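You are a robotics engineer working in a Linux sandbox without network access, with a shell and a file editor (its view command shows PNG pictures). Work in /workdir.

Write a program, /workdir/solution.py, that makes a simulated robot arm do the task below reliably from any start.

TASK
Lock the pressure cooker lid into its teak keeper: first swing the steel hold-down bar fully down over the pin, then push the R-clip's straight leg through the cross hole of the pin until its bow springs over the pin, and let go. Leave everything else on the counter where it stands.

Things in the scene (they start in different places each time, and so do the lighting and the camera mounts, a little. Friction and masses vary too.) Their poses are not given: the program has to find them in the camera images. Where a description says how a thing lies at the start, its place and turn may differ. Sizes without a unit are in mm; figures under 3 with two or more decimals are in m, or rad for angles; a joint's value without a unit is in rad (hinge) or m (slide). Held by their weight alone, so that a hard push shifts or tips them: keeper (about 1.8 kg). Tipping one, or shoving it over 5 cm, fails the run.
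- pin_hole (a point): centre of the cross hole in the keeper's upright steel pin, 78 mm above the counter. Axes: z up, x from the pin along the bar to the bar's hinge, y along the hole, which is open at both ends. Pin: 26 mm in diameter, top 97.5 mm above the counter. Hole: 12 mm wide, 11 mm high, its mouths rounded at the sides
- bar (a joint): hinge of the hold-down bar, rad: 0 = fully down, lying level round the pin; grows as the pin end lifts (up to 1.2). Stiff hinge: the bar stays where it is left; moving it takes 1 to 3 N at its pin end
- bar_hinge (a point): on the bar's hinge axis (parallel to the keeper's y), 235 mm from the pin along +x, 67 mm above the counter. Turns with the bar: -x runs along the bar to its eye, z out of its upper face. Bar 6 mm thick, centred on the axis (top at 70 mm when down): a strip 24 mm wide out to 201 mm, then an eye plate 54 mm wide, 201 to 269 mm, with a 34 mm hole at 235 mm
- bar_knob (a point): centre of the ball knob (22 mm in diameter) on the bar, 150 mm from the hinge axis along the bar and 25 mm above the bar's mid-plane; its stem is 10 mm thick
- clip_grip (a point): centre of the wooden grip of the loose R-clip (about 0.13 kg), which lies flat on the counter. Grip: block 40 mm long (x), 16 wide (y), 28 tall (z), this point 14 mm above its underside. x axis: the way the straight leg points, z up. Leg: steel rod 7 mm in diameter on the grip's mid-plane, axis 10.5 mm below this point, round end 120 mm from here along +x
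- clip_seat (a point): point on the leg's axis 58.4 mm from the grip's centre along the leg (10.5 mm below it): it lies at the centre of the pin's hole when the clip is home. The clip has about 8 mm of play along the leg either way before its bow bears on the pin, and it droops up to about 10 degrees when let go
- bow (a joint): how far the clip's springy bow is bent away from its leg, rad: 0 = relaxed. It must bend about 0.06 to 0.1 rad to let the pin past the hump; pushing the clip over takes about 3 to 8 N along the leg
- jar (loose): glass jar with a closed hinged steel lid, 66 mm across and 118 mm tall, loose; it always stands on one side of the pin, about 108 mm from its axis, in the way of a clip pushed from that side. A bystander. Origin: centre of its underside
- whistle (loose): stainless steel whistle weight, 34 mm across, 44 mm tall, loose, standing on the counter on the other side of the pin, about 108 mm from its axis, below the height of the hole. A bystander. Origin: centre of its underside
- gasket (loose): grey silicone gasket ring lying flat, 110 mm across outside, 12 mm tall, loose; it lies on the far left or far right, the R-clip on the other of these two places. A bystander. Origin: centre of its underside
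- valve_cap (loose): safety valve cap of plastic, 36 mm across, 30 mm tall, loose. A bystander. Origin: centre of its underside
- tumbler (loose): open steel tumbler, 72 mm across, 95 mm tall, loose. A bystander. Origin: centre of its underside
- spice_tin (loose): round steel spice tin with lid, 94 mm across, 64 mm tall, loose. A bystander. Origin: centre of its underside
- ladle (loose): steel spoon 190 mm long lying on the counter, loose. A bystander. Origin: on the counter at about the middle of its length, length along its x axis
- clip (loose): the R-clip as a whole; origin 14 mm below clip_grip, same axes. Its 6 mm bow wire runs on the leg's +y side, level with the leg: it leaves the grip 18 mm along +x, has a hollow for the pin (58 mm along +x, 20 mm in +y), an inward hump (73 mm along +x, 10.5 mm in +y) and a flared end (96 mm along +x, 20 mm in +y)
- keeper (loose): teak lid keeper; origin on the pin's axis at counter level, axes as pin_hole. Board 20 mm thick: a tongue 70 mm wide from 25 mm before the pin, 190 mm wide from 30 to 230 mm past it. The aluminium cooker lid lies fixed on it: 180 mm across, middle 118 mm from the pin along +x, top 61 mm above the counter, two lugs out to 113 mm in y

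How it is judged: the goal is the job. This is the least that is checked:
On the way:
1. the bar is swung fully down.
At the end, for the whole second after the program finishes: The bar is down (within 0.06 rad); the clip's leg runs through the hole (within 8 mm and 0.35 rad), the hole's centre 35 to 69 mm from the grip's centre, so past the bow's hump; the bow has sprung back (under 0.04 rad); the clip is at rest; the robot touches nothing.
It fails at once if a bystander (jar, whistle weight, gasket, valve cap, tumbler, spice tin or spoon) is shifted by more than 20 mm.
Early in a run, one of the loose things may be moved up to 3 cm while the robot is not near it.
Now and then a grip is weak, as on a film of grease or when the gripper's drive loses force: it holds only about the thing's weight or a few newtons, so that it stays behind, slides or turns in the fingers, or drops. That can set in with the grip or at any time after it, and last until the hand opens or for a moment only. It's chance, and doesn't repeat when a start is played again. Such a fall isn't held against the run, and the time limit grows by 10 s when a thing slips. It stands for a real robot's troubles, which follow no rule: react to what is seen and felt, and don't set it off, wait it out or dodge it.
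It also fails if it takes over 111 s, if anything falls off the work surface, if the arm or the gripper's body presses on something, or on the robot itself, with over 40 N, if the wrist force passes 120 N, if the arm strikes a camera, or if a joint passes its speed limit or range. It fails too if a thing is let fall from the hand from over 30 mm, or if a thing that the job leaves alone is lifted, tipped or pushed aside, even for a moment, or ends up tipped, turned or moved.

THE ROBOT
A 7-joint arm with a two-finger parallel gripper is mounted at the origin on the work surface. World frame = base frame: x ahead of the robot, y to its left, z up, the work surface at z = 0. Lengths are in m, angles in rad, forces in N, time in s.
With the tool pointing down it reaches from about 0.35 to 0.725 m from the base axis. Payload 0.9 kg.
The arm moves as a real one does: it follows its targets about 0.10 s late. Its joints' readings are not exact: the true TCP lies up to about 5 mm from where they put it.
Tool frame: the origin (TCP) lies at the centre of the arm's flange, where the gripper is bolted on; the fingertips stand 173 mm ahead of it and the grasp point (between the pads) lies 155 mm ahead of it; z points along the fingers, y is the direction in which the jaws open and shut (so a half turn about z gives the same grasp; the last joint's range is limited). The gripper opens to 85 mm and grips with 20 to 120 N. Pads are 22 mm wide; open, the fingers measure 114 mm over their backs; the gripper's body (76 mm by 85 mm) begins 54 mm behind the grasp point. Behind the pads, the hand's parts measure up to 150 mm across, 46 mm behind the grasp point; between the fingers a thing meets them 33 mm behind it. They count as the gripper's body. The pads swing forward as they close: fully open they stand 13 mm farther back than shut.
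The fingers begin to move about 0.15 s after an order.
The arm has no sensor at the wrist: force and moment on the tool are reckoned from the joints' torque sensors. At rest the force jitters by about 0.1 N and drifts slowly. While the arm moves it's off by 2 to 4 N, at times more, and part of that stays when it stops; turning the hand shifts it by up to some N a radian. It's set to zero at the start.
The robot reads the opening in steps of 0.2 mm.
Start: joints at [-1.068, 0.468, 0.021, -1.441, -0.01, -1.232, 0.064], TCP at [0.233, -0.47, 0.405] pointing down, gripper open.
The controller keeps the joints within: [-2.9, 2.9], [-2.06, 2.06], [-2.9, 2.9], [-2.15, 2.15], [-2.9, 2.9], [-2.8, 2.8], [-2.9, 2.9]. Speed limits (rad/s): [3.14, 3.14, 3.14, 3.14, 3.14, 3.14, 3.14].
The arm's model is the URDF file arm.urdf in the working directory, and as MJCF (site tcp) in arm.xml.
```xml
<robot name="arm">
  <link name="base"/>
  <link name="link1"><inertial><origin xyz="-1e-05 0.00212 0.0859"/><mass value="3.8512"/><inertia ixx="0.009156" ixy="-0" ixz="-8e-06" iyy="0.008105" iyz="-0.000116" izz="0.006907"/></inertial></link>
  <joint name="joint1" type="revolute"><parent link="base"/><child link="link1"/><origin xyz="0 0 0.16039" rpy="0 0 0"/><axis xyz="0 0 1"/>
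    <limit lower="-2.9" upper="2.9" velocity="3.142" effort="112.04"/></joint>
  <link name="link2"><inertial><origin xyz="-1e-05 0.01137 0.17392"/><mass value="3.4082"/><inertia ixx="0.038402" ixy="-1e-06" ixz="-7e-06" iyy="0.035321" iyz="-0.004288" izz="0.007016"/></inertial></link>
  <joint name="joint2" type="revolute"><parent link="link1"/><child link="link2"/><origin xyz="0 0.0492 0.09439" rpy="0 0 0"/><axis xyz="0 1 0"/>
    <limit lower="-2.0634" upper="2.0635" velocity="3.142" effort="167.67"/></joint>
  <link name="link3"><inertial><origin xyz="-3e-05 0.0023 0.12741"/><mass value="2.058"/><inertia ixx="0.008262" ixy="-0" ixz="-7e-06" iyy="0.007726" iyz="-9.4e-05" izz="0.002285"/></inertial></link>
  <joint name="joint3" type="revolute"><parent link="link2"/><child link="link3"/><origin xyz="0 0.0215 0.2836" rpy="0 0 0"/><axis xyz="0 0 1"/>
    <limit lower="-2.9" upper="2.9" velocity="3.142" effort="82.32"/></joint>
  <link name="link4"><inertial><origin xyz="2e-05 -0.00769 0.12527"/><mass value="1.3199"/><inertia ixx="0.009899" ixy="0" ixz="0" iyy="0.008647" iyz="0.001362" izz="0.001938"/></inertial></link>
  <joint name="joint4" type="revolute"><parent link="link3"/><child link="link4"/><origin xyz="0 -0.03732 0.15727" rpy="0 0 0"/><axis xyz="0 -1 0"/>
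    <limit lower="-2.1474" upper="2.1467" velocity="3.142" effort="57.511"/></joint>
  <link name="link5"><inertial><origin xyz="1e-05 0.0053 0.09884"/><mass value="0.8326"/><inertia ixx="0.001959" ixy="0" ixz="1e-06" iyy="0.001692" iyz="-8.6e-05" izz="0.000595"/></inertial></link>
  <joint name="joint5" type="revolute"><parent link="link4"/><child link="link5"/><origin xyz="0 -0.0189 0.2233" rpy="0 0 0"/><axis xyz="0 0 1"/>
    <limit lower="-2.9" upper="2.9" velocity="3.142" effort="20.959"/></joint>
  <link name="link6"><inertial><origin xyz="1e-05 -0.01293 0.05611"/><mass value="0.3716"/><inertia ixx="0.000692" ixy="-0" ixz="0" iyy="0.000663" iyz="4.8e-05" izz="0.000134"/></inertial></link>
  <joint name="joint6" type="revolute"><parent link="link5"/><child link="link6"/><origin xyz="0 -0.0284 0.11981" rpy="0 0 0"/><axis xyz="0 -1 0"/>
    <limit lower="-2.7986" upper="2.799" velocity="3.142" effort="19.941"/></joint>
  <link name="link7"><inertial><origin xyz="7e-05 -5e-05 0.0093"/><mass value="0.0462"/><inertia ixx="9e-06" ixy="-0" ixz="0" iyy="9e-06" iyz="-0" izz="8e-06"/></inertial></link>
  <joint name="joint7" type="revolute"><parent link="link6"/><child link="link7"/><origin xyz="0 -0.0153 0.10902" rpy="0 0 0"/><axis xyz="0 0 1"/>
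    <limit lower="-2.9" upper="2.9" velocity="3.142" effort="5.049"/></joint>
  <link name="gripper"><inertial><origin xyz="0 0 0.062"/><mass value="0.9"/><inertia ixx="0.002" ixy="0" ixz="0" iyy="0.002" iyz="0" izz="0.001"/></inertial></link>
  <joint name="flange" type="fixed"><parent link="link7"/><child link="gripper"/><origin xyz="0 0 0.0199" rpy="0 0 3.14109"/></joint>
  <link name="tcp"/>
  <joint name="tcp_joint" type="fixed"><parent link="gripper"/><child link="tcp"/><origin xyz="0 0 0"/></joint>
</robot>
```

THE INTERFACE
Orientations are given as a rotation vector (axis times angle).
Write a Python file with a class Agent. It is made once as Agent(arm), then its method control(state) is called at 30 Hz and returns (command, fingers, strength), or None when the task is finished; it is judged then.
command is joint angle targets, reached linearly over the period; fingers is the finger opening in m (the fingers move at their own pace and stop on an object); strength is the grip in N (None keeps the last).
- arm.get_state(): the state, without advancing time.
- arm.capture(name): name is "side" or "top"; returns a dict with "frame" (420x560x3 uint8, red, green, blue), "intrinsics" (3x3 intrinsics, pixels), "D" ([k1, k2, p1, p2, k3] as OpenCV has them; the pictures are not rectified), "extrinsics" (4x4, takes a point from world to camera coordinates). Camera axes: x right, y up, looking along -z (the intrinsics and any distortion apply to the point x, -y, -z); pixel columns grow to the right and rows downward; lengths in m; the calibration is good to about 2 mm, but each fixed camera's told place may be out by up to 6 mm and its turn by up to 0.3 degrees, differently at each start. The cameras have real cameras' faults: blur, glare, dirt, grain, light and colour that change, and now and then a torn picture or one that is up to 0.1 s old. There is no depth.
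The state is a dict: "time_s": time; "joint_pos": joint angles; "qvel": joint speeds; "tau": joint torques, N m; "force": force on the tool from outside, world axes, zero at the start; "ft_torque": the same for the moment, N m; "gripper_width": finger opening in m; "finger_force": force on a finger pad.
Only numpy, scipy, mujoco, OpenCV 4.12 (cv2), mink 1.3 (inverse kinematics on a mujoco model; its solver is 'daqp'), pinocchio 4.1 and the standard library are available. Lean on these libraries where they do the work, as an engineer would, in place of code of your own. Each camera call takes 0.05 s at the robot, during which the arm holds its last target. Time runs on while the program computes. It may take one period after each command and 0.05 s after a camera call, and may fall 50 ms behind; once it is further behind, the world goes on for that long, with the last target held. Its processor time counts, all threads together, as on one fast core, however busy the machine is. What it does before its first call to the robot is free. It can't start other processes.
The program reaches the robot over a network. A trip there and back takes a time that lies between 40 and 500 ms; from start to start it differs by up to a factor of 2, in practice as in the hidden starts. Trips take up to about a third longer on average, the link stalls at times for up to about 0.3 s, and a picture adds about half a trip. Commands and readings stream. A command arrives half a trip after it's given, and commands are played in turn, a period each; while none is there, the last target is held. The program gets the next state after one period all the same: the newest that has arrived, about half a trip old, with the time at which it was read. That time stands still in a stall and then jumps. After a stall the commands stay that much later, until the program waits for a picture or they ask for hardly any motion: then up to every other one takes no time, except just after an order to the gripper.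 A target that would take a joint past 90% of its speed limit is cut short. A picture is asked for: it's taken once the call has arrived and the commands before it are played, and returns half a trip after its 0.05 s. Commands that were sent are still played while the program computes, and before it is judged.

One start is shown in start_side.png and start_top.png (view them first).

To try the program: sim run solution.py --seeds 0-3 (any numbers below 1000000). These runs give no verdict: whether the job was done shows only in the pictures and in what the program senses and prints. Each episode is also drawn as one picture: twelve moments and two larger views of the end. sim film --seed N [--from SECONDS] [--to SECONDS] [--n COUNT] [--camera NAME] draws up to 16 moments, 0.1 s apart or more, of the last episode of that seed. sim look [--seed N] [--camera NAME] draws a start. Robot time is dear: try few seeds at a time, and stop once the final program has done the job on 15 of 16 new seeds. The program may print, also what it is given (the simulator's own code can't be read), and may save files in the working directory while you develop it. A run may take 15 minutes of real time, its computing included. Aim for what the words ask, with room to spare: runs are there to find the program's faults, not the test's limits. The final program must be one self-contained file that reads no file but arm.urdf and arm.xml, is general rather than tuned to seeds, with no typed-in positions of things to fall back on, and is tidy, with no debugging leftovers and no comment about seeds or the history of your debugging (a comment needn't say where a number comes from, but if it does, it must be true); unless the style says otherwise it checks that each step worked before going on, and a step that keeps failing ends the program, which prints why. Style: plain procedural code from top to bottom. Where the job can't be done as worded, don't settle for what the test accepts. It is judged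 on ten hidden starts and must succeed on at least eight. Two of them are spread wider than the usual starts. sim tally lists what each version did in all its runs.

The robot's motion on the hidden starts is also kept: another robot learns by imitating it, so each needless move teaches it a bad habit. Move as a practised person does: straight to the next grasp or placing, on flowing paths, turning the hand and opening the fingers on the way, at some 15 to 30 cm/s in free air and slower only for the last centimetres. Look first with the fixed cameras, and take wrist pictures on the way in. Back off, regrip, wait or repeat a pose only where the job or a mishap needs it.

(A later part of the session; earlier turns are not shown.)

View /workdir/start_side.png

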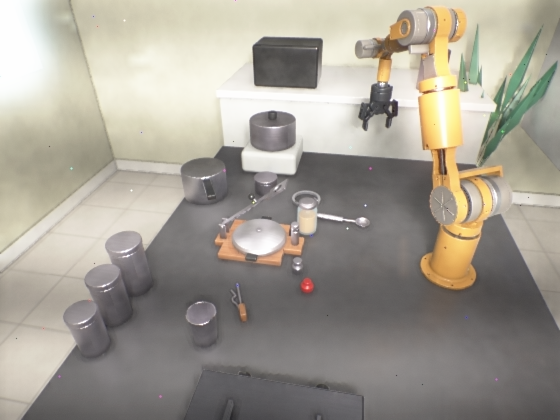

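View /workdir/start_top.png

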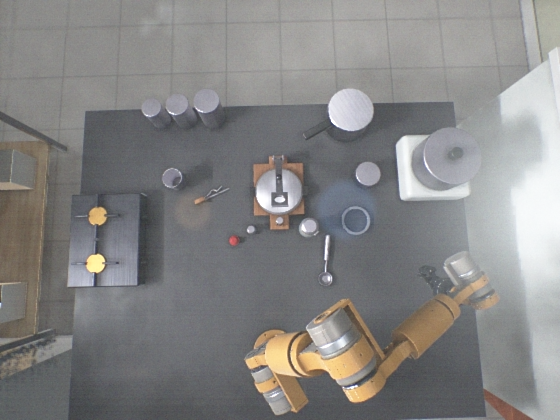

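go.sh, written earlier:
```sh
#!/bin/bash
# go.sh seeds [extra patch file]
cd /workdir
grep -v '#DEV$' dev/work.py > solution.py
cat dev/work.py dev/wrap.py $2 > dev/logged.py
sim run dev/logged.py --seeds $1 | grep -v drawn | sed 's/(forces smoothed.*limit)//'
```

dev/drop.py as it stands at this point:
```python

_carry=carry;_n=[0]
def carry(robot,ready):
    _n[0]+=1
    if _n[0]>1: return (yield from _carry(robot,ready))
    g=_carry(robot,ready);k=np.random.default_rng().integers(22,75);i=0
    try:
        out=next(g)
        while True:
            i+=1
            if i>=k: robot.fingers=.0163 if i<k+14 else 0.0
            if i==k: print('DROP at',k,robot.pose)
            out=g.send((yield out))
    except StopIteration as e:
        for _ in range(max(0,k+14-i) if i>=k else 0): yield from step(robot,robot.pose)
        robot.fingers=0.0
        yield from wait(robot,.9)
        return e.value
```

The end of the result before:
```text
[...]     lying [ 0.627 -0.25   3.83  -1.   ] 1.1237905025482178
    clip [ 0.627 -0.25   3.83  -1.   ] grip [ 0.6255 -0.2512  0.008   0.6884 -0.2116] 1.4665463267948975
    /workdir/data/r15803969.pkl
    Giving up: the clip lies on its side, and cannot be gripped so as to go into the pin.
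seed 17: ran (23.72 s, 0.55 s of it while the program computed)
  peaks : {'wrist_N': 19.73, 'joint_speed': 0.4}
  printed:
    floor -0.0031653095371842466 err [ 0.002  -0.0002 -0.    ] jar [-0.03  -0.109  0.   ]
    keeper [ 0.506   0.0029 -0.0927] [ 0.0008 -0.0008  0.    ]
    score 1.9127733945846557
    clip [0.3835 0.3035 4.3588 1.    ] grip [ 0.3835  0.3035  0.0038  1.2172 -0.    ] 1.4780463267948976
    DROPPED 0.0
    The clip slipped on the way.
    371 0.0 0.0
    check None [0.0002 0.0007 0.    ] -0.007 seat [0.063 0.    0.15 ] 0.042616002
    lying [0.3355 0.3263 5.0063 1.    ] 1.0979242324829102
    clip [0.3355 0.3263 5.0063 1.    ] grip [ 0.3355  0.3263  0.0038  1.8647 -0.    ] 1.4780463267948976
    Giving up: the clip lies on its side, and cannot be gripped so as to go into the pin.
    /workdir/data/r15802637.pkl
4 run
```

```bash
cd /workdir; sed 's/k=np.random.default_rng().integers(22,75)/k=48 if robot.pose[0]>.5 else 23/' dev/drop.py > dev/drop3.py; dev/go.sh 14 dev/drop3.py | cut -c1-200;  dev/go.sh 17 dev/drop3.py | cut -c1-200
```

```bash
cd /workdir; sed -n '1,62p;330,420p' solution.py
```

```text
seed 14: ran (38.04 s, 0.66 s of it while the program computed)
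  peaks : {'wrist_N': 18.86, 'joint_speed': 0.55}
  printed:
    floor -0.003051123539209416 err [-0.0005 -0.0001 -0.    ] jar [-0.01  -0.105  0.   ]
    keeper [ 0.4771 -0.1123  0.2545] [ 0.0025 -0.0017  0.0038]
    score 2.0206220388412475
    clip [0.586  0.2233 0.9875 1.    ] grip [0.586  0.2233 0.0039 0.9875 0.    ] -1.316296326794895
    DROP at 48 [ 0.4995  0.1171  0.145  -0.3519  0.    ]
    The clip slipped on the way.
    392 0.0 0.0
    check 1.0 [-0.0013 -0.0021  0.    ] 0.009 seat [0.089 0.04  0.2  ] 0.10046748
    lying [ 0.4573  0.1265  4.775  -1.    ] 1.0689802169799805
    clip [ 0.4573  0.1265  4.775  -1.    ] grip [ 0.4574  0.1246  0.008  -1.5082  0.2116] -1.316296326794895
    /workdir/data/r15863903.pkl
    bow at 0.09024651186010411
    check 1.0 [ 0.0002 -0.0049  0.    ] 0.024 seat [ 0.073  0.2   -0.025] 0.3605553
    The clip hangs short of home: pushing it further.
    check 1.0 [ 0.0024 -0.0119  0.    ] 0.064 seat [ 0.053  0.    -0.   ] 0.2810288
    The lid is locked: the pin is 53 mm from the clip's grip.
1 run
seed 17: ran (26.92 s, 0.78 s of it while the program computed)
  peaks : {'wrist_N': 20.25, 'joint_speed': 0.32}
  printed:
    floor -0.003166116426422394 err [ 0.002  -0.0002 -0.    ] jar [-0.03  -0.109  0.   ]
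    keeper [ 0.506   0.0029 -0.0927] [ 0.0008 -0.0011  0.0013]
    score 1.8863977432250976
    clip [0.3838 0.3028 4.3513 1.    ] grip [ 0.3838  0.3028  0.0038  1.2097 -0.    ] 1.4780463267948976
    DROP at 23 [0.3895 0.2968 0.1369 1.2209 0.    ]
    The clip slipped on the way.
    349 0.0 0.0
    check 1.0 [-0.0001  0.0013  0.    ] -0.011 seat [0.063 0.04  0.15 ] 0.042992733
    lying [0.5573 0.3318 3.9975 1.    ] 1.0797789096832275
    clip [0.5573 0.3318 3.9975 1.    ] grip [ 0.5573  0.3318  0.0038  0.8559 -0.    ] 1.4780463267948976
    A finger came down on something.
    check None [-0.0006  0.001   0.    ] -0.005 seat [0.065 0.    0.05 ] 0.03726843
    lying [0.5545 0.3223 3.8238 1.    ] 1.9418975353240966
    clip [0.5545 0.3223 3.8238 1.    ] grip [ 0.5545  0.3223  0.0038  0.6822 -0.    ] 1.4780463267948976
    /workdir/data/r15898674.pkl
    Giving up: the clip lies on its side, and cannot be gripped so as to go into the pin.
1 run
```

```text
"""Lock the cooker lid into its keeper: swing the bar down, then push the R-clip through the pin.

The fixed cameras find the things. They are not exact enough for the pin's hole, so the
fingertips that press the bar down also feel the bar's height and the pin's place.

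A thing's pose on the counter is (x, y, yaw). A hand pose is (x, y, z, yaw, lean): the point
between the shut fingertips, the heading of the tool's x axis, and the tilt of the wrist
towards that heading. Functions that move the arm are generators that yield one command a period.
"""
from types import SimpleNamespace

import cv2
import mink
import mujoco
import numpy as np
from scipy.spatial.transform import Rotation

cv2.setNumThreads(1)

# Sizes of the things, in m, in their own frames.
HOLE_Z, PIN_RADIUS = 0.078, 0.013
HINGE, BAR_TOP = np.array([0.235, 0.0, 0.067]), 0.070
BOARD_TOP = 0.020
BOARD = [(-0.025, -0.035), (0.030, -0.035), (0.030, -0.095), (0.230, -0.095), (0.230, 0.095),
         (0.030, 0.095), (0.030, 0.035), (-0.025, 0.035), (-0.025, -0.035)]
BAR = [(0.030, 0.012), (0.201, 0.012), (0.201, 0.027), (0.269, 0.027),
       (0.269, -0.027), (0.201, -0.027), (0.201, -0.012), (0.030, -0.012)]
LID_X, LID_RADIUS = 0.118, 0.090
JAR_DISTANCE = 0.108
JAR, TUMBLER, TIN = (0.029, 0.110), (0.036, 0.095), (0.047, 0.064)  # radius and height of the rim
GRIP_MIDDLE, GRIP_FRONT, LEG_DROP, LEG_TIP = 0.014, 0.020, 0.0105, 0.120
BOW_MEETS, PAST_HUMP = 0.089, 0.068  # the grip's distance from the pin when the bow meets it and has passed it
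BOW = [(0.028, 0.009), (0.050, 0.020), (0.059, 0.020), (0.073, 0.0105), (0.096, 0.020)]

# The robot and how it is used.
RATE = 30
FINGERTIP = np.array([0.0, 0.002, 0.173])  # in the tool frame; the jaws were measured to shut 2 mm off its axis
PAD_HALF = 0.011
SHOULDER, WRIST_TO_TIP, ARM_REACH = np.array([0.0, 0.0, 0.255]), 0.302, 0.76
FREE_SPEED, TURN_SPEED, JOINT_SPEED = 0.28, 1.6, 2.4
CLEAR_Z = 0.145      # fingertip height that takes the clip over all the loose things
PUSH_REACH = 0.195   # from the hinge to where the fingertips push the bar: between knob and pin
GRIP_Z = 0.007       # fingertips above the clip's underside
OPENING, GRIP_FORCE = 0.046, 80.0
READY, HOME = 0.158, 0.050  # the grip's distance from the pin before and after the push
LANDING_SPEED, WARY_SPEED, PUSH_SPEED = 0.07, 0.02, 0.035
TOUCH_X = PIN_RADIUS + PAD_HALF
LEG_SAG = 0.0015     # how far the leg's tip sinks once the pads carry the clip
SLIP_JUMP = 0.5      # change of the pads' force, in N, that means the clip has moved in them

# Least scores at which the clip counts as seen.
SURE_SCORE, LYING_SCORE, AS_BEFORE_BONUS = 1.0, 0.6, 0.65
HANGING_SCORE, EXPECTED_HANGING_SCORE = 0.25, 0.16


class GiveUp(Exception):
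    """A step keeps failing."""


# ---------------------------------------------------------------- geometry

def rot_z(yaw):
    wood, wire = clip_likeness(views, *[place(in_pin(part, side, up, seats), keeper) for part in clip_points(up)])
    scores = np.minimum(wood + wire / 2, 3 * wood)
    return seats[scores.argmax()], scores.max()


def find_tall_things(views, clip):
    """Centre, radius and height of the tall round things that stand near the clip."""
    spots = grid(*(clip[:2, None] + np.arange(-0.14, 0.141, 0.004)), [0.0])
    things = []
    for rim in (JAR, TUMBLER, TIN):
        scores = rim_score(views, spots, rim)
        if scores.max() > 0.7:
            things.append((spots[scores.argmax(), :2], rim[0] + 0.003, rim[1] + 0.005))
    return things


# ---------------------------------------------------------------- the robot

def make_robot(arm):
    model = mujoco.MjModel.from_xml_path("arm.xml")
    elbow = mink.PostureTask(model, cost=[1e-4, 1e-4, 1e-2, 1e-4, 1e-4, 1e-4, 1e-4])
    elbow.set_target(np.zeros(model.nq))
    return SimpleNamespace(
        arm=arm, model=model, data=mujoco.MjData(model), config=mink.Configuration(model),
        tasks=[mink.FrameTask("tcp", "site", position_cost=1.0, orientation_cost=0.5), elbow],
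        limits=[mink.ConfigurationLimit(model)], state=None, pose=None, fingers=0.0, strength=40.0,
        shifts=np.zeros((2, 2)),  # of the top and side cameras, to agree with each other and the arm
        floor=0.0)                # the counter's height by the arm's own readings


def hand_turn(pose):
    return Rotation.from_euler("ZYX", [pose[3], pose[4], np.pi]).as_matrix()


def measured_pose(robot):
    robot.data.qpos[:] = robot.state["joint_pos"]
    mujoco.mj_kinematics(robot.model, robot.data)
    tcp = robot.data.site("tcp")
    turn = tcp.xmat.reshape(3, 3)
    return np.array([*(tcp.xpos + turn @ FINGERTIP), *Rotation.from_matrix(turn).as_euler("ZYX")[:2]])


def in_reach(pose):
    return np.linalg.norm(pose[:3] - WRIST_TO_TIP * hand_turn(pose)[:, 2] - SHOULDER) < ARM_REACH


def arm_spheres(robot):
    """Spheres that roughly fill the arm at its commanded joints."""
    links = [robot.config.data.body(f"link{n}") for n in range(1, 8)]
    rods = [(a.xpos, b.xpos, radius) for a, b, radius in zip(links, links[1:], (0.11, 0.09, 0.08, 0.06, 0.055, 0.05))]
    for link, length, radius in ((links[3], 0.13, 0.095), (links[5], 0.08, 0.045)):  # the elbow's and the wrist's motors
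        rods.append((link.xpos, link.xpos + length * link.xmat.reshape(3, 3)[:, 1], radius))
    return [(a + (b - a) * share, radius) for a, b, radius in rods for share in np.linspace(0, 1, 6)]


def look(robot):
    """The top and side views."""
    shots = [robot.arm.capture(name) for name in ("top", "side")]
    return [make_view(shot, shift, arm_spheres(robot)) for shot, shift in zip(shots, robot.shifts)]


def step(robot, pose):
    """Command one hand pose, in one period or in as many as the joints need."""
    turn, before = hand_turn(pose), robot.config.q.copy()
    robot.tasks[0].set_target(mink.SE3.from_rotation_and_translation(mink.SO3.from_matrix(turn), pose[:3] - turn @ FINGERTIP))
    for _ in range(3):
        speeds = mink.solve_ik(robot.config, robot.tasks, 1.0, "daqp", damping=1e-5, limits=robot.limits)
        robot.config.integrate_inplace(speeds, 1.0)
    robot.pose = np.array(pose)
    periods = 1 + int(abs(robot.config.q - before).max() * RATE / JOINT_SPEED)
    for joints in np.linspace(before, robot.config.q, periods + 1)[1:]:
        robot.state = yield joints, robot.fingers, robot.strength


def glide(robot, legs, stop=lambda: False, blend=11):
    """Move through the (pose, speed) legs with rounded corners. Returns whether stop() cut it short."""
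    poses = [robot.pose]
    for goal, speed in legs:
        way = np.array(goal) - poses[-1]
        seconds = max(np.linalg.norm(way[:3]) / speed, abs(way[3]) / TURN_SPEED, abs(way[4]) / 0.6)
        count = max(1, round(seconds * RATE))
        poses += list(poses[-1] + way * np.arange(1, count + 1)[:, None] / count)
    window = np.hanning(blend + 2)[1:-1]
    padded = np.pad(poses, ((blend - 2, blend - 1), (0, 0)), "edge")
    for pose in np.stack([np.convolve(column, window / window.sum(), "valid") for column in padded.T], 1):
        yield from step(robot, pose)
        if stop():
            return True
    return False
```

```bash
cd /workdir; python - <<'E'
s=open('dev/work.py').read()
def rep(a,b):
    global s
    assert s.count(a)==1,(s.count(a),a)
    s=s.replace(a,b)
rep('''def hand_turn(pose):
    return Rotation.from_euler("ZYX", [pose[3], pose[4], np.pi]).as_matrix()
''','''def wrist_distance(pose):
    turn = Rotation.from_euler("ZY", pose[3:]).as_matrix()
    return np.linalg.norm(pose[:3] + WRIST_TO_TIP * turn[:, 2] - SHOULDER)


def hand_turn(pose):
    """The tool's rotation. Nearer the base than the elbow can fold, the wrist rolls outwards about the heading."""
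    cramped = max(0.0, NEAREST_WRIST - wrist_distance(pose))
    roll = 1.3 * cramped / WRIST_TO_TIP * np.sin(pose[3] - np.arctan2(pose[1], pose[0]))
    return Rotation.from_euler("ZXY", [pose[3], roll, pose[4]]).as_matrix() @ np.diag([1.0, -1.0, -1.0])
''')
rep("    return np.linalg.norm(pose[:3] - WRIST_TO_TIP * hand_turn(pose)[:, 2] - SHOULDER) < ARM_REACH","    return wrist_distance(pose) < FARTHEST_WRIST")
rep("SHOULDER, WRIST_TO_TIP, ARM_REACH = np.array([0.0, 0.0, 0.255]), 0.302, 0.76","SHOULDER, WRIST_TO_TIP = np.array([0.0, 0.0, 0.255]), 0.302\nNEAREST_WRIST, FARTHEST_WRIST = 0.395, 0.76  # from the shoulder")
rep("# in the tool frame; the jaws were measured to shut 2 mm off its axis","# in the tool frame; y was measured by touching the pin with a held clip")
rep("LEG_SAG = 0.0015     # how far the leg's tip sinks once the pads carry the clip","LEG_SAG = 0.0015     # how much lower than drawn the held leg runs, measured inside the hole")
rep("TOUCH_X = PIN_RADIUS + PAD_HALF\n","TOUCH_X = PIN_RADIUS + PAD_HALF  # the fingertips' distance from the pin's axis when they touch it\n")
open('dev/work.py','w').write(s)
E
grep -v '#DEV$' dev/work.py > solution.py
cat > dev/kin.py <<'E'
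import sys;sys.path.insert(0,'/workdir')
import solution as S
from solution import *
np.set_printoptions(precision=3,suppress=True,linewidth=200)
rng=np.random.default_rng(1);bad=0;W={}
for n in range(150):
    r=make_robot(None);q=np.array([-1.068,0.468,0.021,-1.441,-0.01,-1.232,0.064]);r.state=dict(joint_pos=q,finger_force=0.,gripper_width=.046)
    r.config.update(q);r.pose=measured_pose(r)
    K=np.array([rng.uniform(.38,.57),rng.uniform(-.19,.19),rng.uniform(-.5,.5)]);side=rng.choice([-1,1])
    while True:
        C=np.array([rng.uniform(.33,.68),rng.choice([-1,1])*rng.uniform(.17,.47),rng.uniform(0,6.28),1])
        if .4<np.hypot(*C[:2])<.75: break
    ang=rng.uniform(.3,1.2);lean=rng.choice([0,0,0,.45,-.45]);res={}
    if not in_reach(np.array([*C[:2],CLEAR_Z,C[2],lean])): lean=0
    def go(name,g):
        e=v=0;last=r.config.q.copy();qm=0
        try:
            out=next(g)
            while True:
                r.state['joint_pos']=r.config.q.copy();e=max(e,np.linalg.norm(measured_pose(r)[:3]-r.pose[:3]));v=max(v,abs(out[0]-last).max()*30);last=out[0];qm=max(qm,abs(last[[0,2,4,6]]).max())
                out=g.send(r.state)
        except StopIteration: res[name]=np.array([e*1e3,v,qm])
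    go('swing',swing_bar(r,K,ang));r.floor=0
    go('feel',feel_pin(r,K))
    grip,py=plan_grip(r,C,K,side,lean)
    go('grasp',glide(r,lift_off(r,K)+[(at_height(grip,CLEAR_Z),.28),(grip,.28)]))
    P=lambda d:np.array([*place([[0,side*d,.083]],K)[0],py,lean*np.cos(grip[3]-C[2])])
    go('carry',glide(r,[(at_height(grip,CLEAR_Z),.28),(at_height(P(READY),CLEAR_Z),.28),(P(READY),.15)]))
    go('push',glide(r,[(P(.04),.1)]))
    go('back',stand_back(r,K,side));go('back2',stand_back(r,K,-side))
    b={k:v for k,v in res.items() if v[0]>(.3 if k in('push','feel','swing') else 5) or v[2]>2.85}
    if b: bad+=1;print(K,side,C,'%.2f'%ang,lean,b)
    for k,v in res.items(): W[k]=np.maximum(W.get(k,0),v)
print(bad,W)
E
python dev/kin.py
```

```text
[ 0.44  -0.182  0.326] 1 [ 0.363 -0.459  4.731  1.   ] 0.60 -0.45 {'push': array([0.349, 0.486, 2.042])}
[0.41  0.18  0.413] -1 [ 0.381 -0.25   5.602  1.   ] 1.11 -0.45 {'carry': array([89.589,  2.354,  2.844])}
2 {'swing': array([0.   , 1.27 , 1.054]), 'feel': array([0.   , 0.142, 0.829]), 'grasp': array([1.182, 2.4  , 2.484]), 'carry': array([89.589,  2.392,  2.844]), 'push': array([0.349, 0.586, 2.572]), 'back': array([0.311, 1.486, 2.542]), 'back2': array([0.   , 1.078, 2.439])}
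```

```bash
cd /workdir; grep -n "DEV\|mark(\|LOG" solution.py; sim run solution.py --seeds 100-107 | sed 's/(forces smoothed.*limit)//'
```

```text
seed 100: ran (23.27 s, 0.26 s of it while the program computed)
  peaks : {'wrist_N': 24.07, 'joint_speed': 0.44}
  printed:
    The lid is locked: the pin is 55 mm from the clip's grip.
seed 101: ran (23.2 s, 0.27 s of it while the program computed)
  peaks : {'wrist_N': 26.73, 'joint_speed': 0.38}
  printed:
    The lid is locked: the pin is 63 mm from the clip's grip.
seed 102: ran (22.62 s, 0.25 s of it while the program computed)
  peaks : {'wrist_N': 25.38, 'joint_speed': 0.33}
  printed:
    The lid is locked: the pin is 59 mm from the clip's grip.
seed 103: ran (41.29 s, 0.61 s of it while the program computed)
  peaks : {'wrist_N': 33.52, 'joint_speed': 0.49}
  printed:
    The clip slipped on the way.
    The keeper has shifted: feeling for the pin again.
    The lid is locked: the pin is 63 mm from the clip's grip.
seed 104: ran (23.77 s, 0.24 s of it while the program computed)
  peaks : {'wrist_N': 19.6, 'joint_speed': 0.39}
  printed:
    The lid is locked: the pin is 59 mm from the clip's grip.
seed 105: ran (25.38 s, 0.24 s of it while the program computed)
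  peaks : {'wrist_N': 26.07, 'joint_speed': 0.36}
  printed:
    The lid is locked: the pin is 57 mm from the clip's grip.
seed 106: stopped at 52.99 s: the force at the wrist passed 120 N (52.99 s, 2.36 s of it while the program computed)
  peaks : {'wrist_N': 120.57, 'joint_speed': 0.4}
  printed:
    A finger came down on something.
    A finger came down on something.
    A finger came down on something.
    A finger came down on something.
    A finger came down on something.
    A finger came down on something.
seed 107: ran (25.38 s, 0.24 s of it while the program computed)
  peaks : {'wrist_N': 29.47, 'joint_speed': 0.44}
  printed:
    The lid is locked: the pin is 61 mm from the clip's grip.
seed 100 drawn, picture: /workdir/pics/film_75_100.png
seed 101 drawn, picture: /workdir/pics/film_75_101.png
seed 102 drawn, picture: /workdir/pics/film_75_102.png
seed 103 drawn, picture: /workdir/pics/film_75_103.png
seed 104 drawn, picture: /workdir/pics/film_75_104.png
seed 105 drawn, picture: /workdir/pics/film_75_105.png
seed 106 drawn, picture: /workdir/pics/film_75_106.png
seed 107 drawn, picture: /workdir/pics/film_75_107.png
8 run
```

View /workdir/pics/film_75_106.png

View /workdir/pics/film_75_103.png

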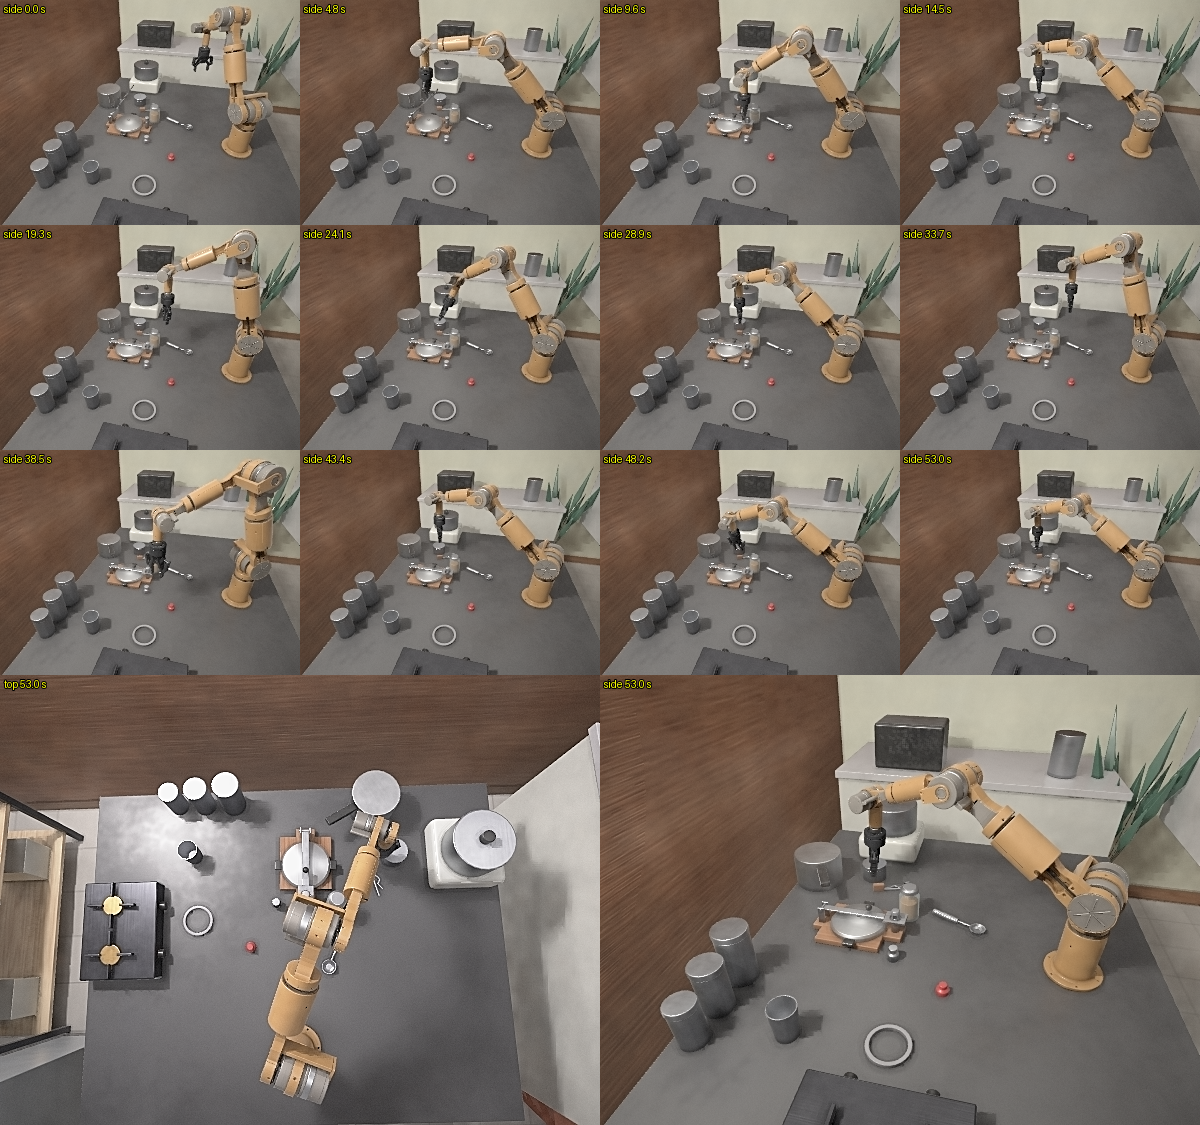

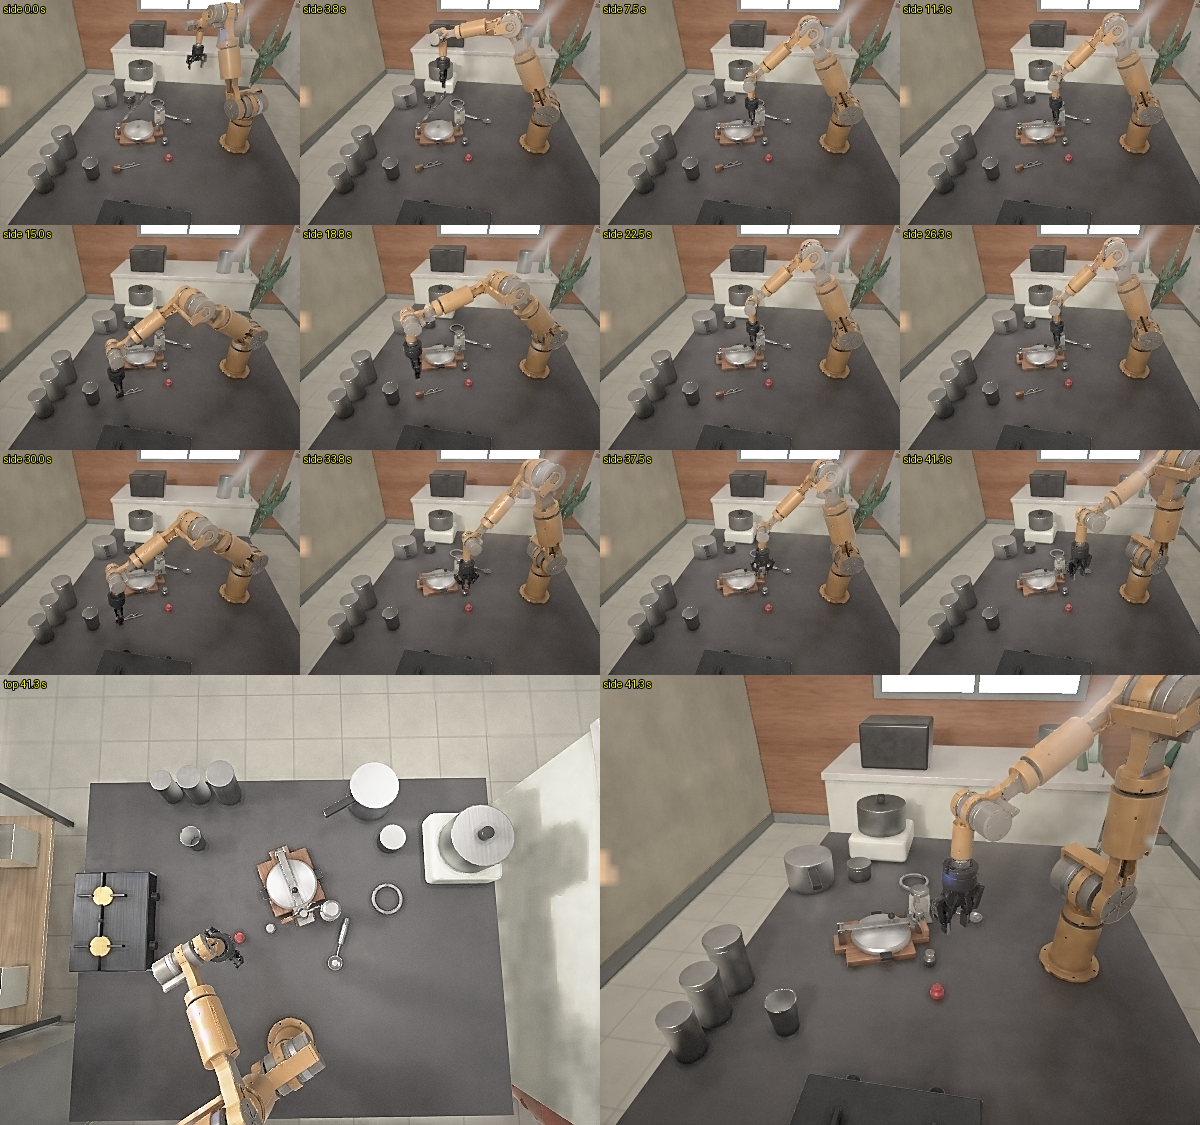

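```bash
cd /workdir; cat > dev/stop.py <<'E'

def grasp(*a):
    raise GiveUp('stop')
    yield
E
dev/go.sh 106 dev/stop.py; mkdir -p data2; sed 's/range(2)/range(1)/; s#workdir/data#workdir/data2#g' dev/grab.py > dev/grab2.py; sim run dev/grab2.py --seeds 200-247 | grep -c ran; ls data2 | wc -l
```

```text
seed 106: ran (11.92 s, 0.29 s of it while the program computed)
  peaks : {'wrist_N': 22.24, 'joint_speed': 0.37}
  printed:
    floor -0.003284373842746352 err [-0.0002  0.      0.    ] jar [-0.022 -0.101  0.   ]
    keeper [ 0.5215 -0.0479 -0.026 ] [ 0.     -0.0013 -0.0013]
    score 1.8900741577148437
    clip [ 0.6295 -0.2522  3.3338  1.    ] grip [ 0.6295 -0.2522  0.0037  0.1922 -0.    ] 1.5447963267948976
    Giving up: stop.
    /workdir/data/r16064652.pkl
1 run
48
48
```

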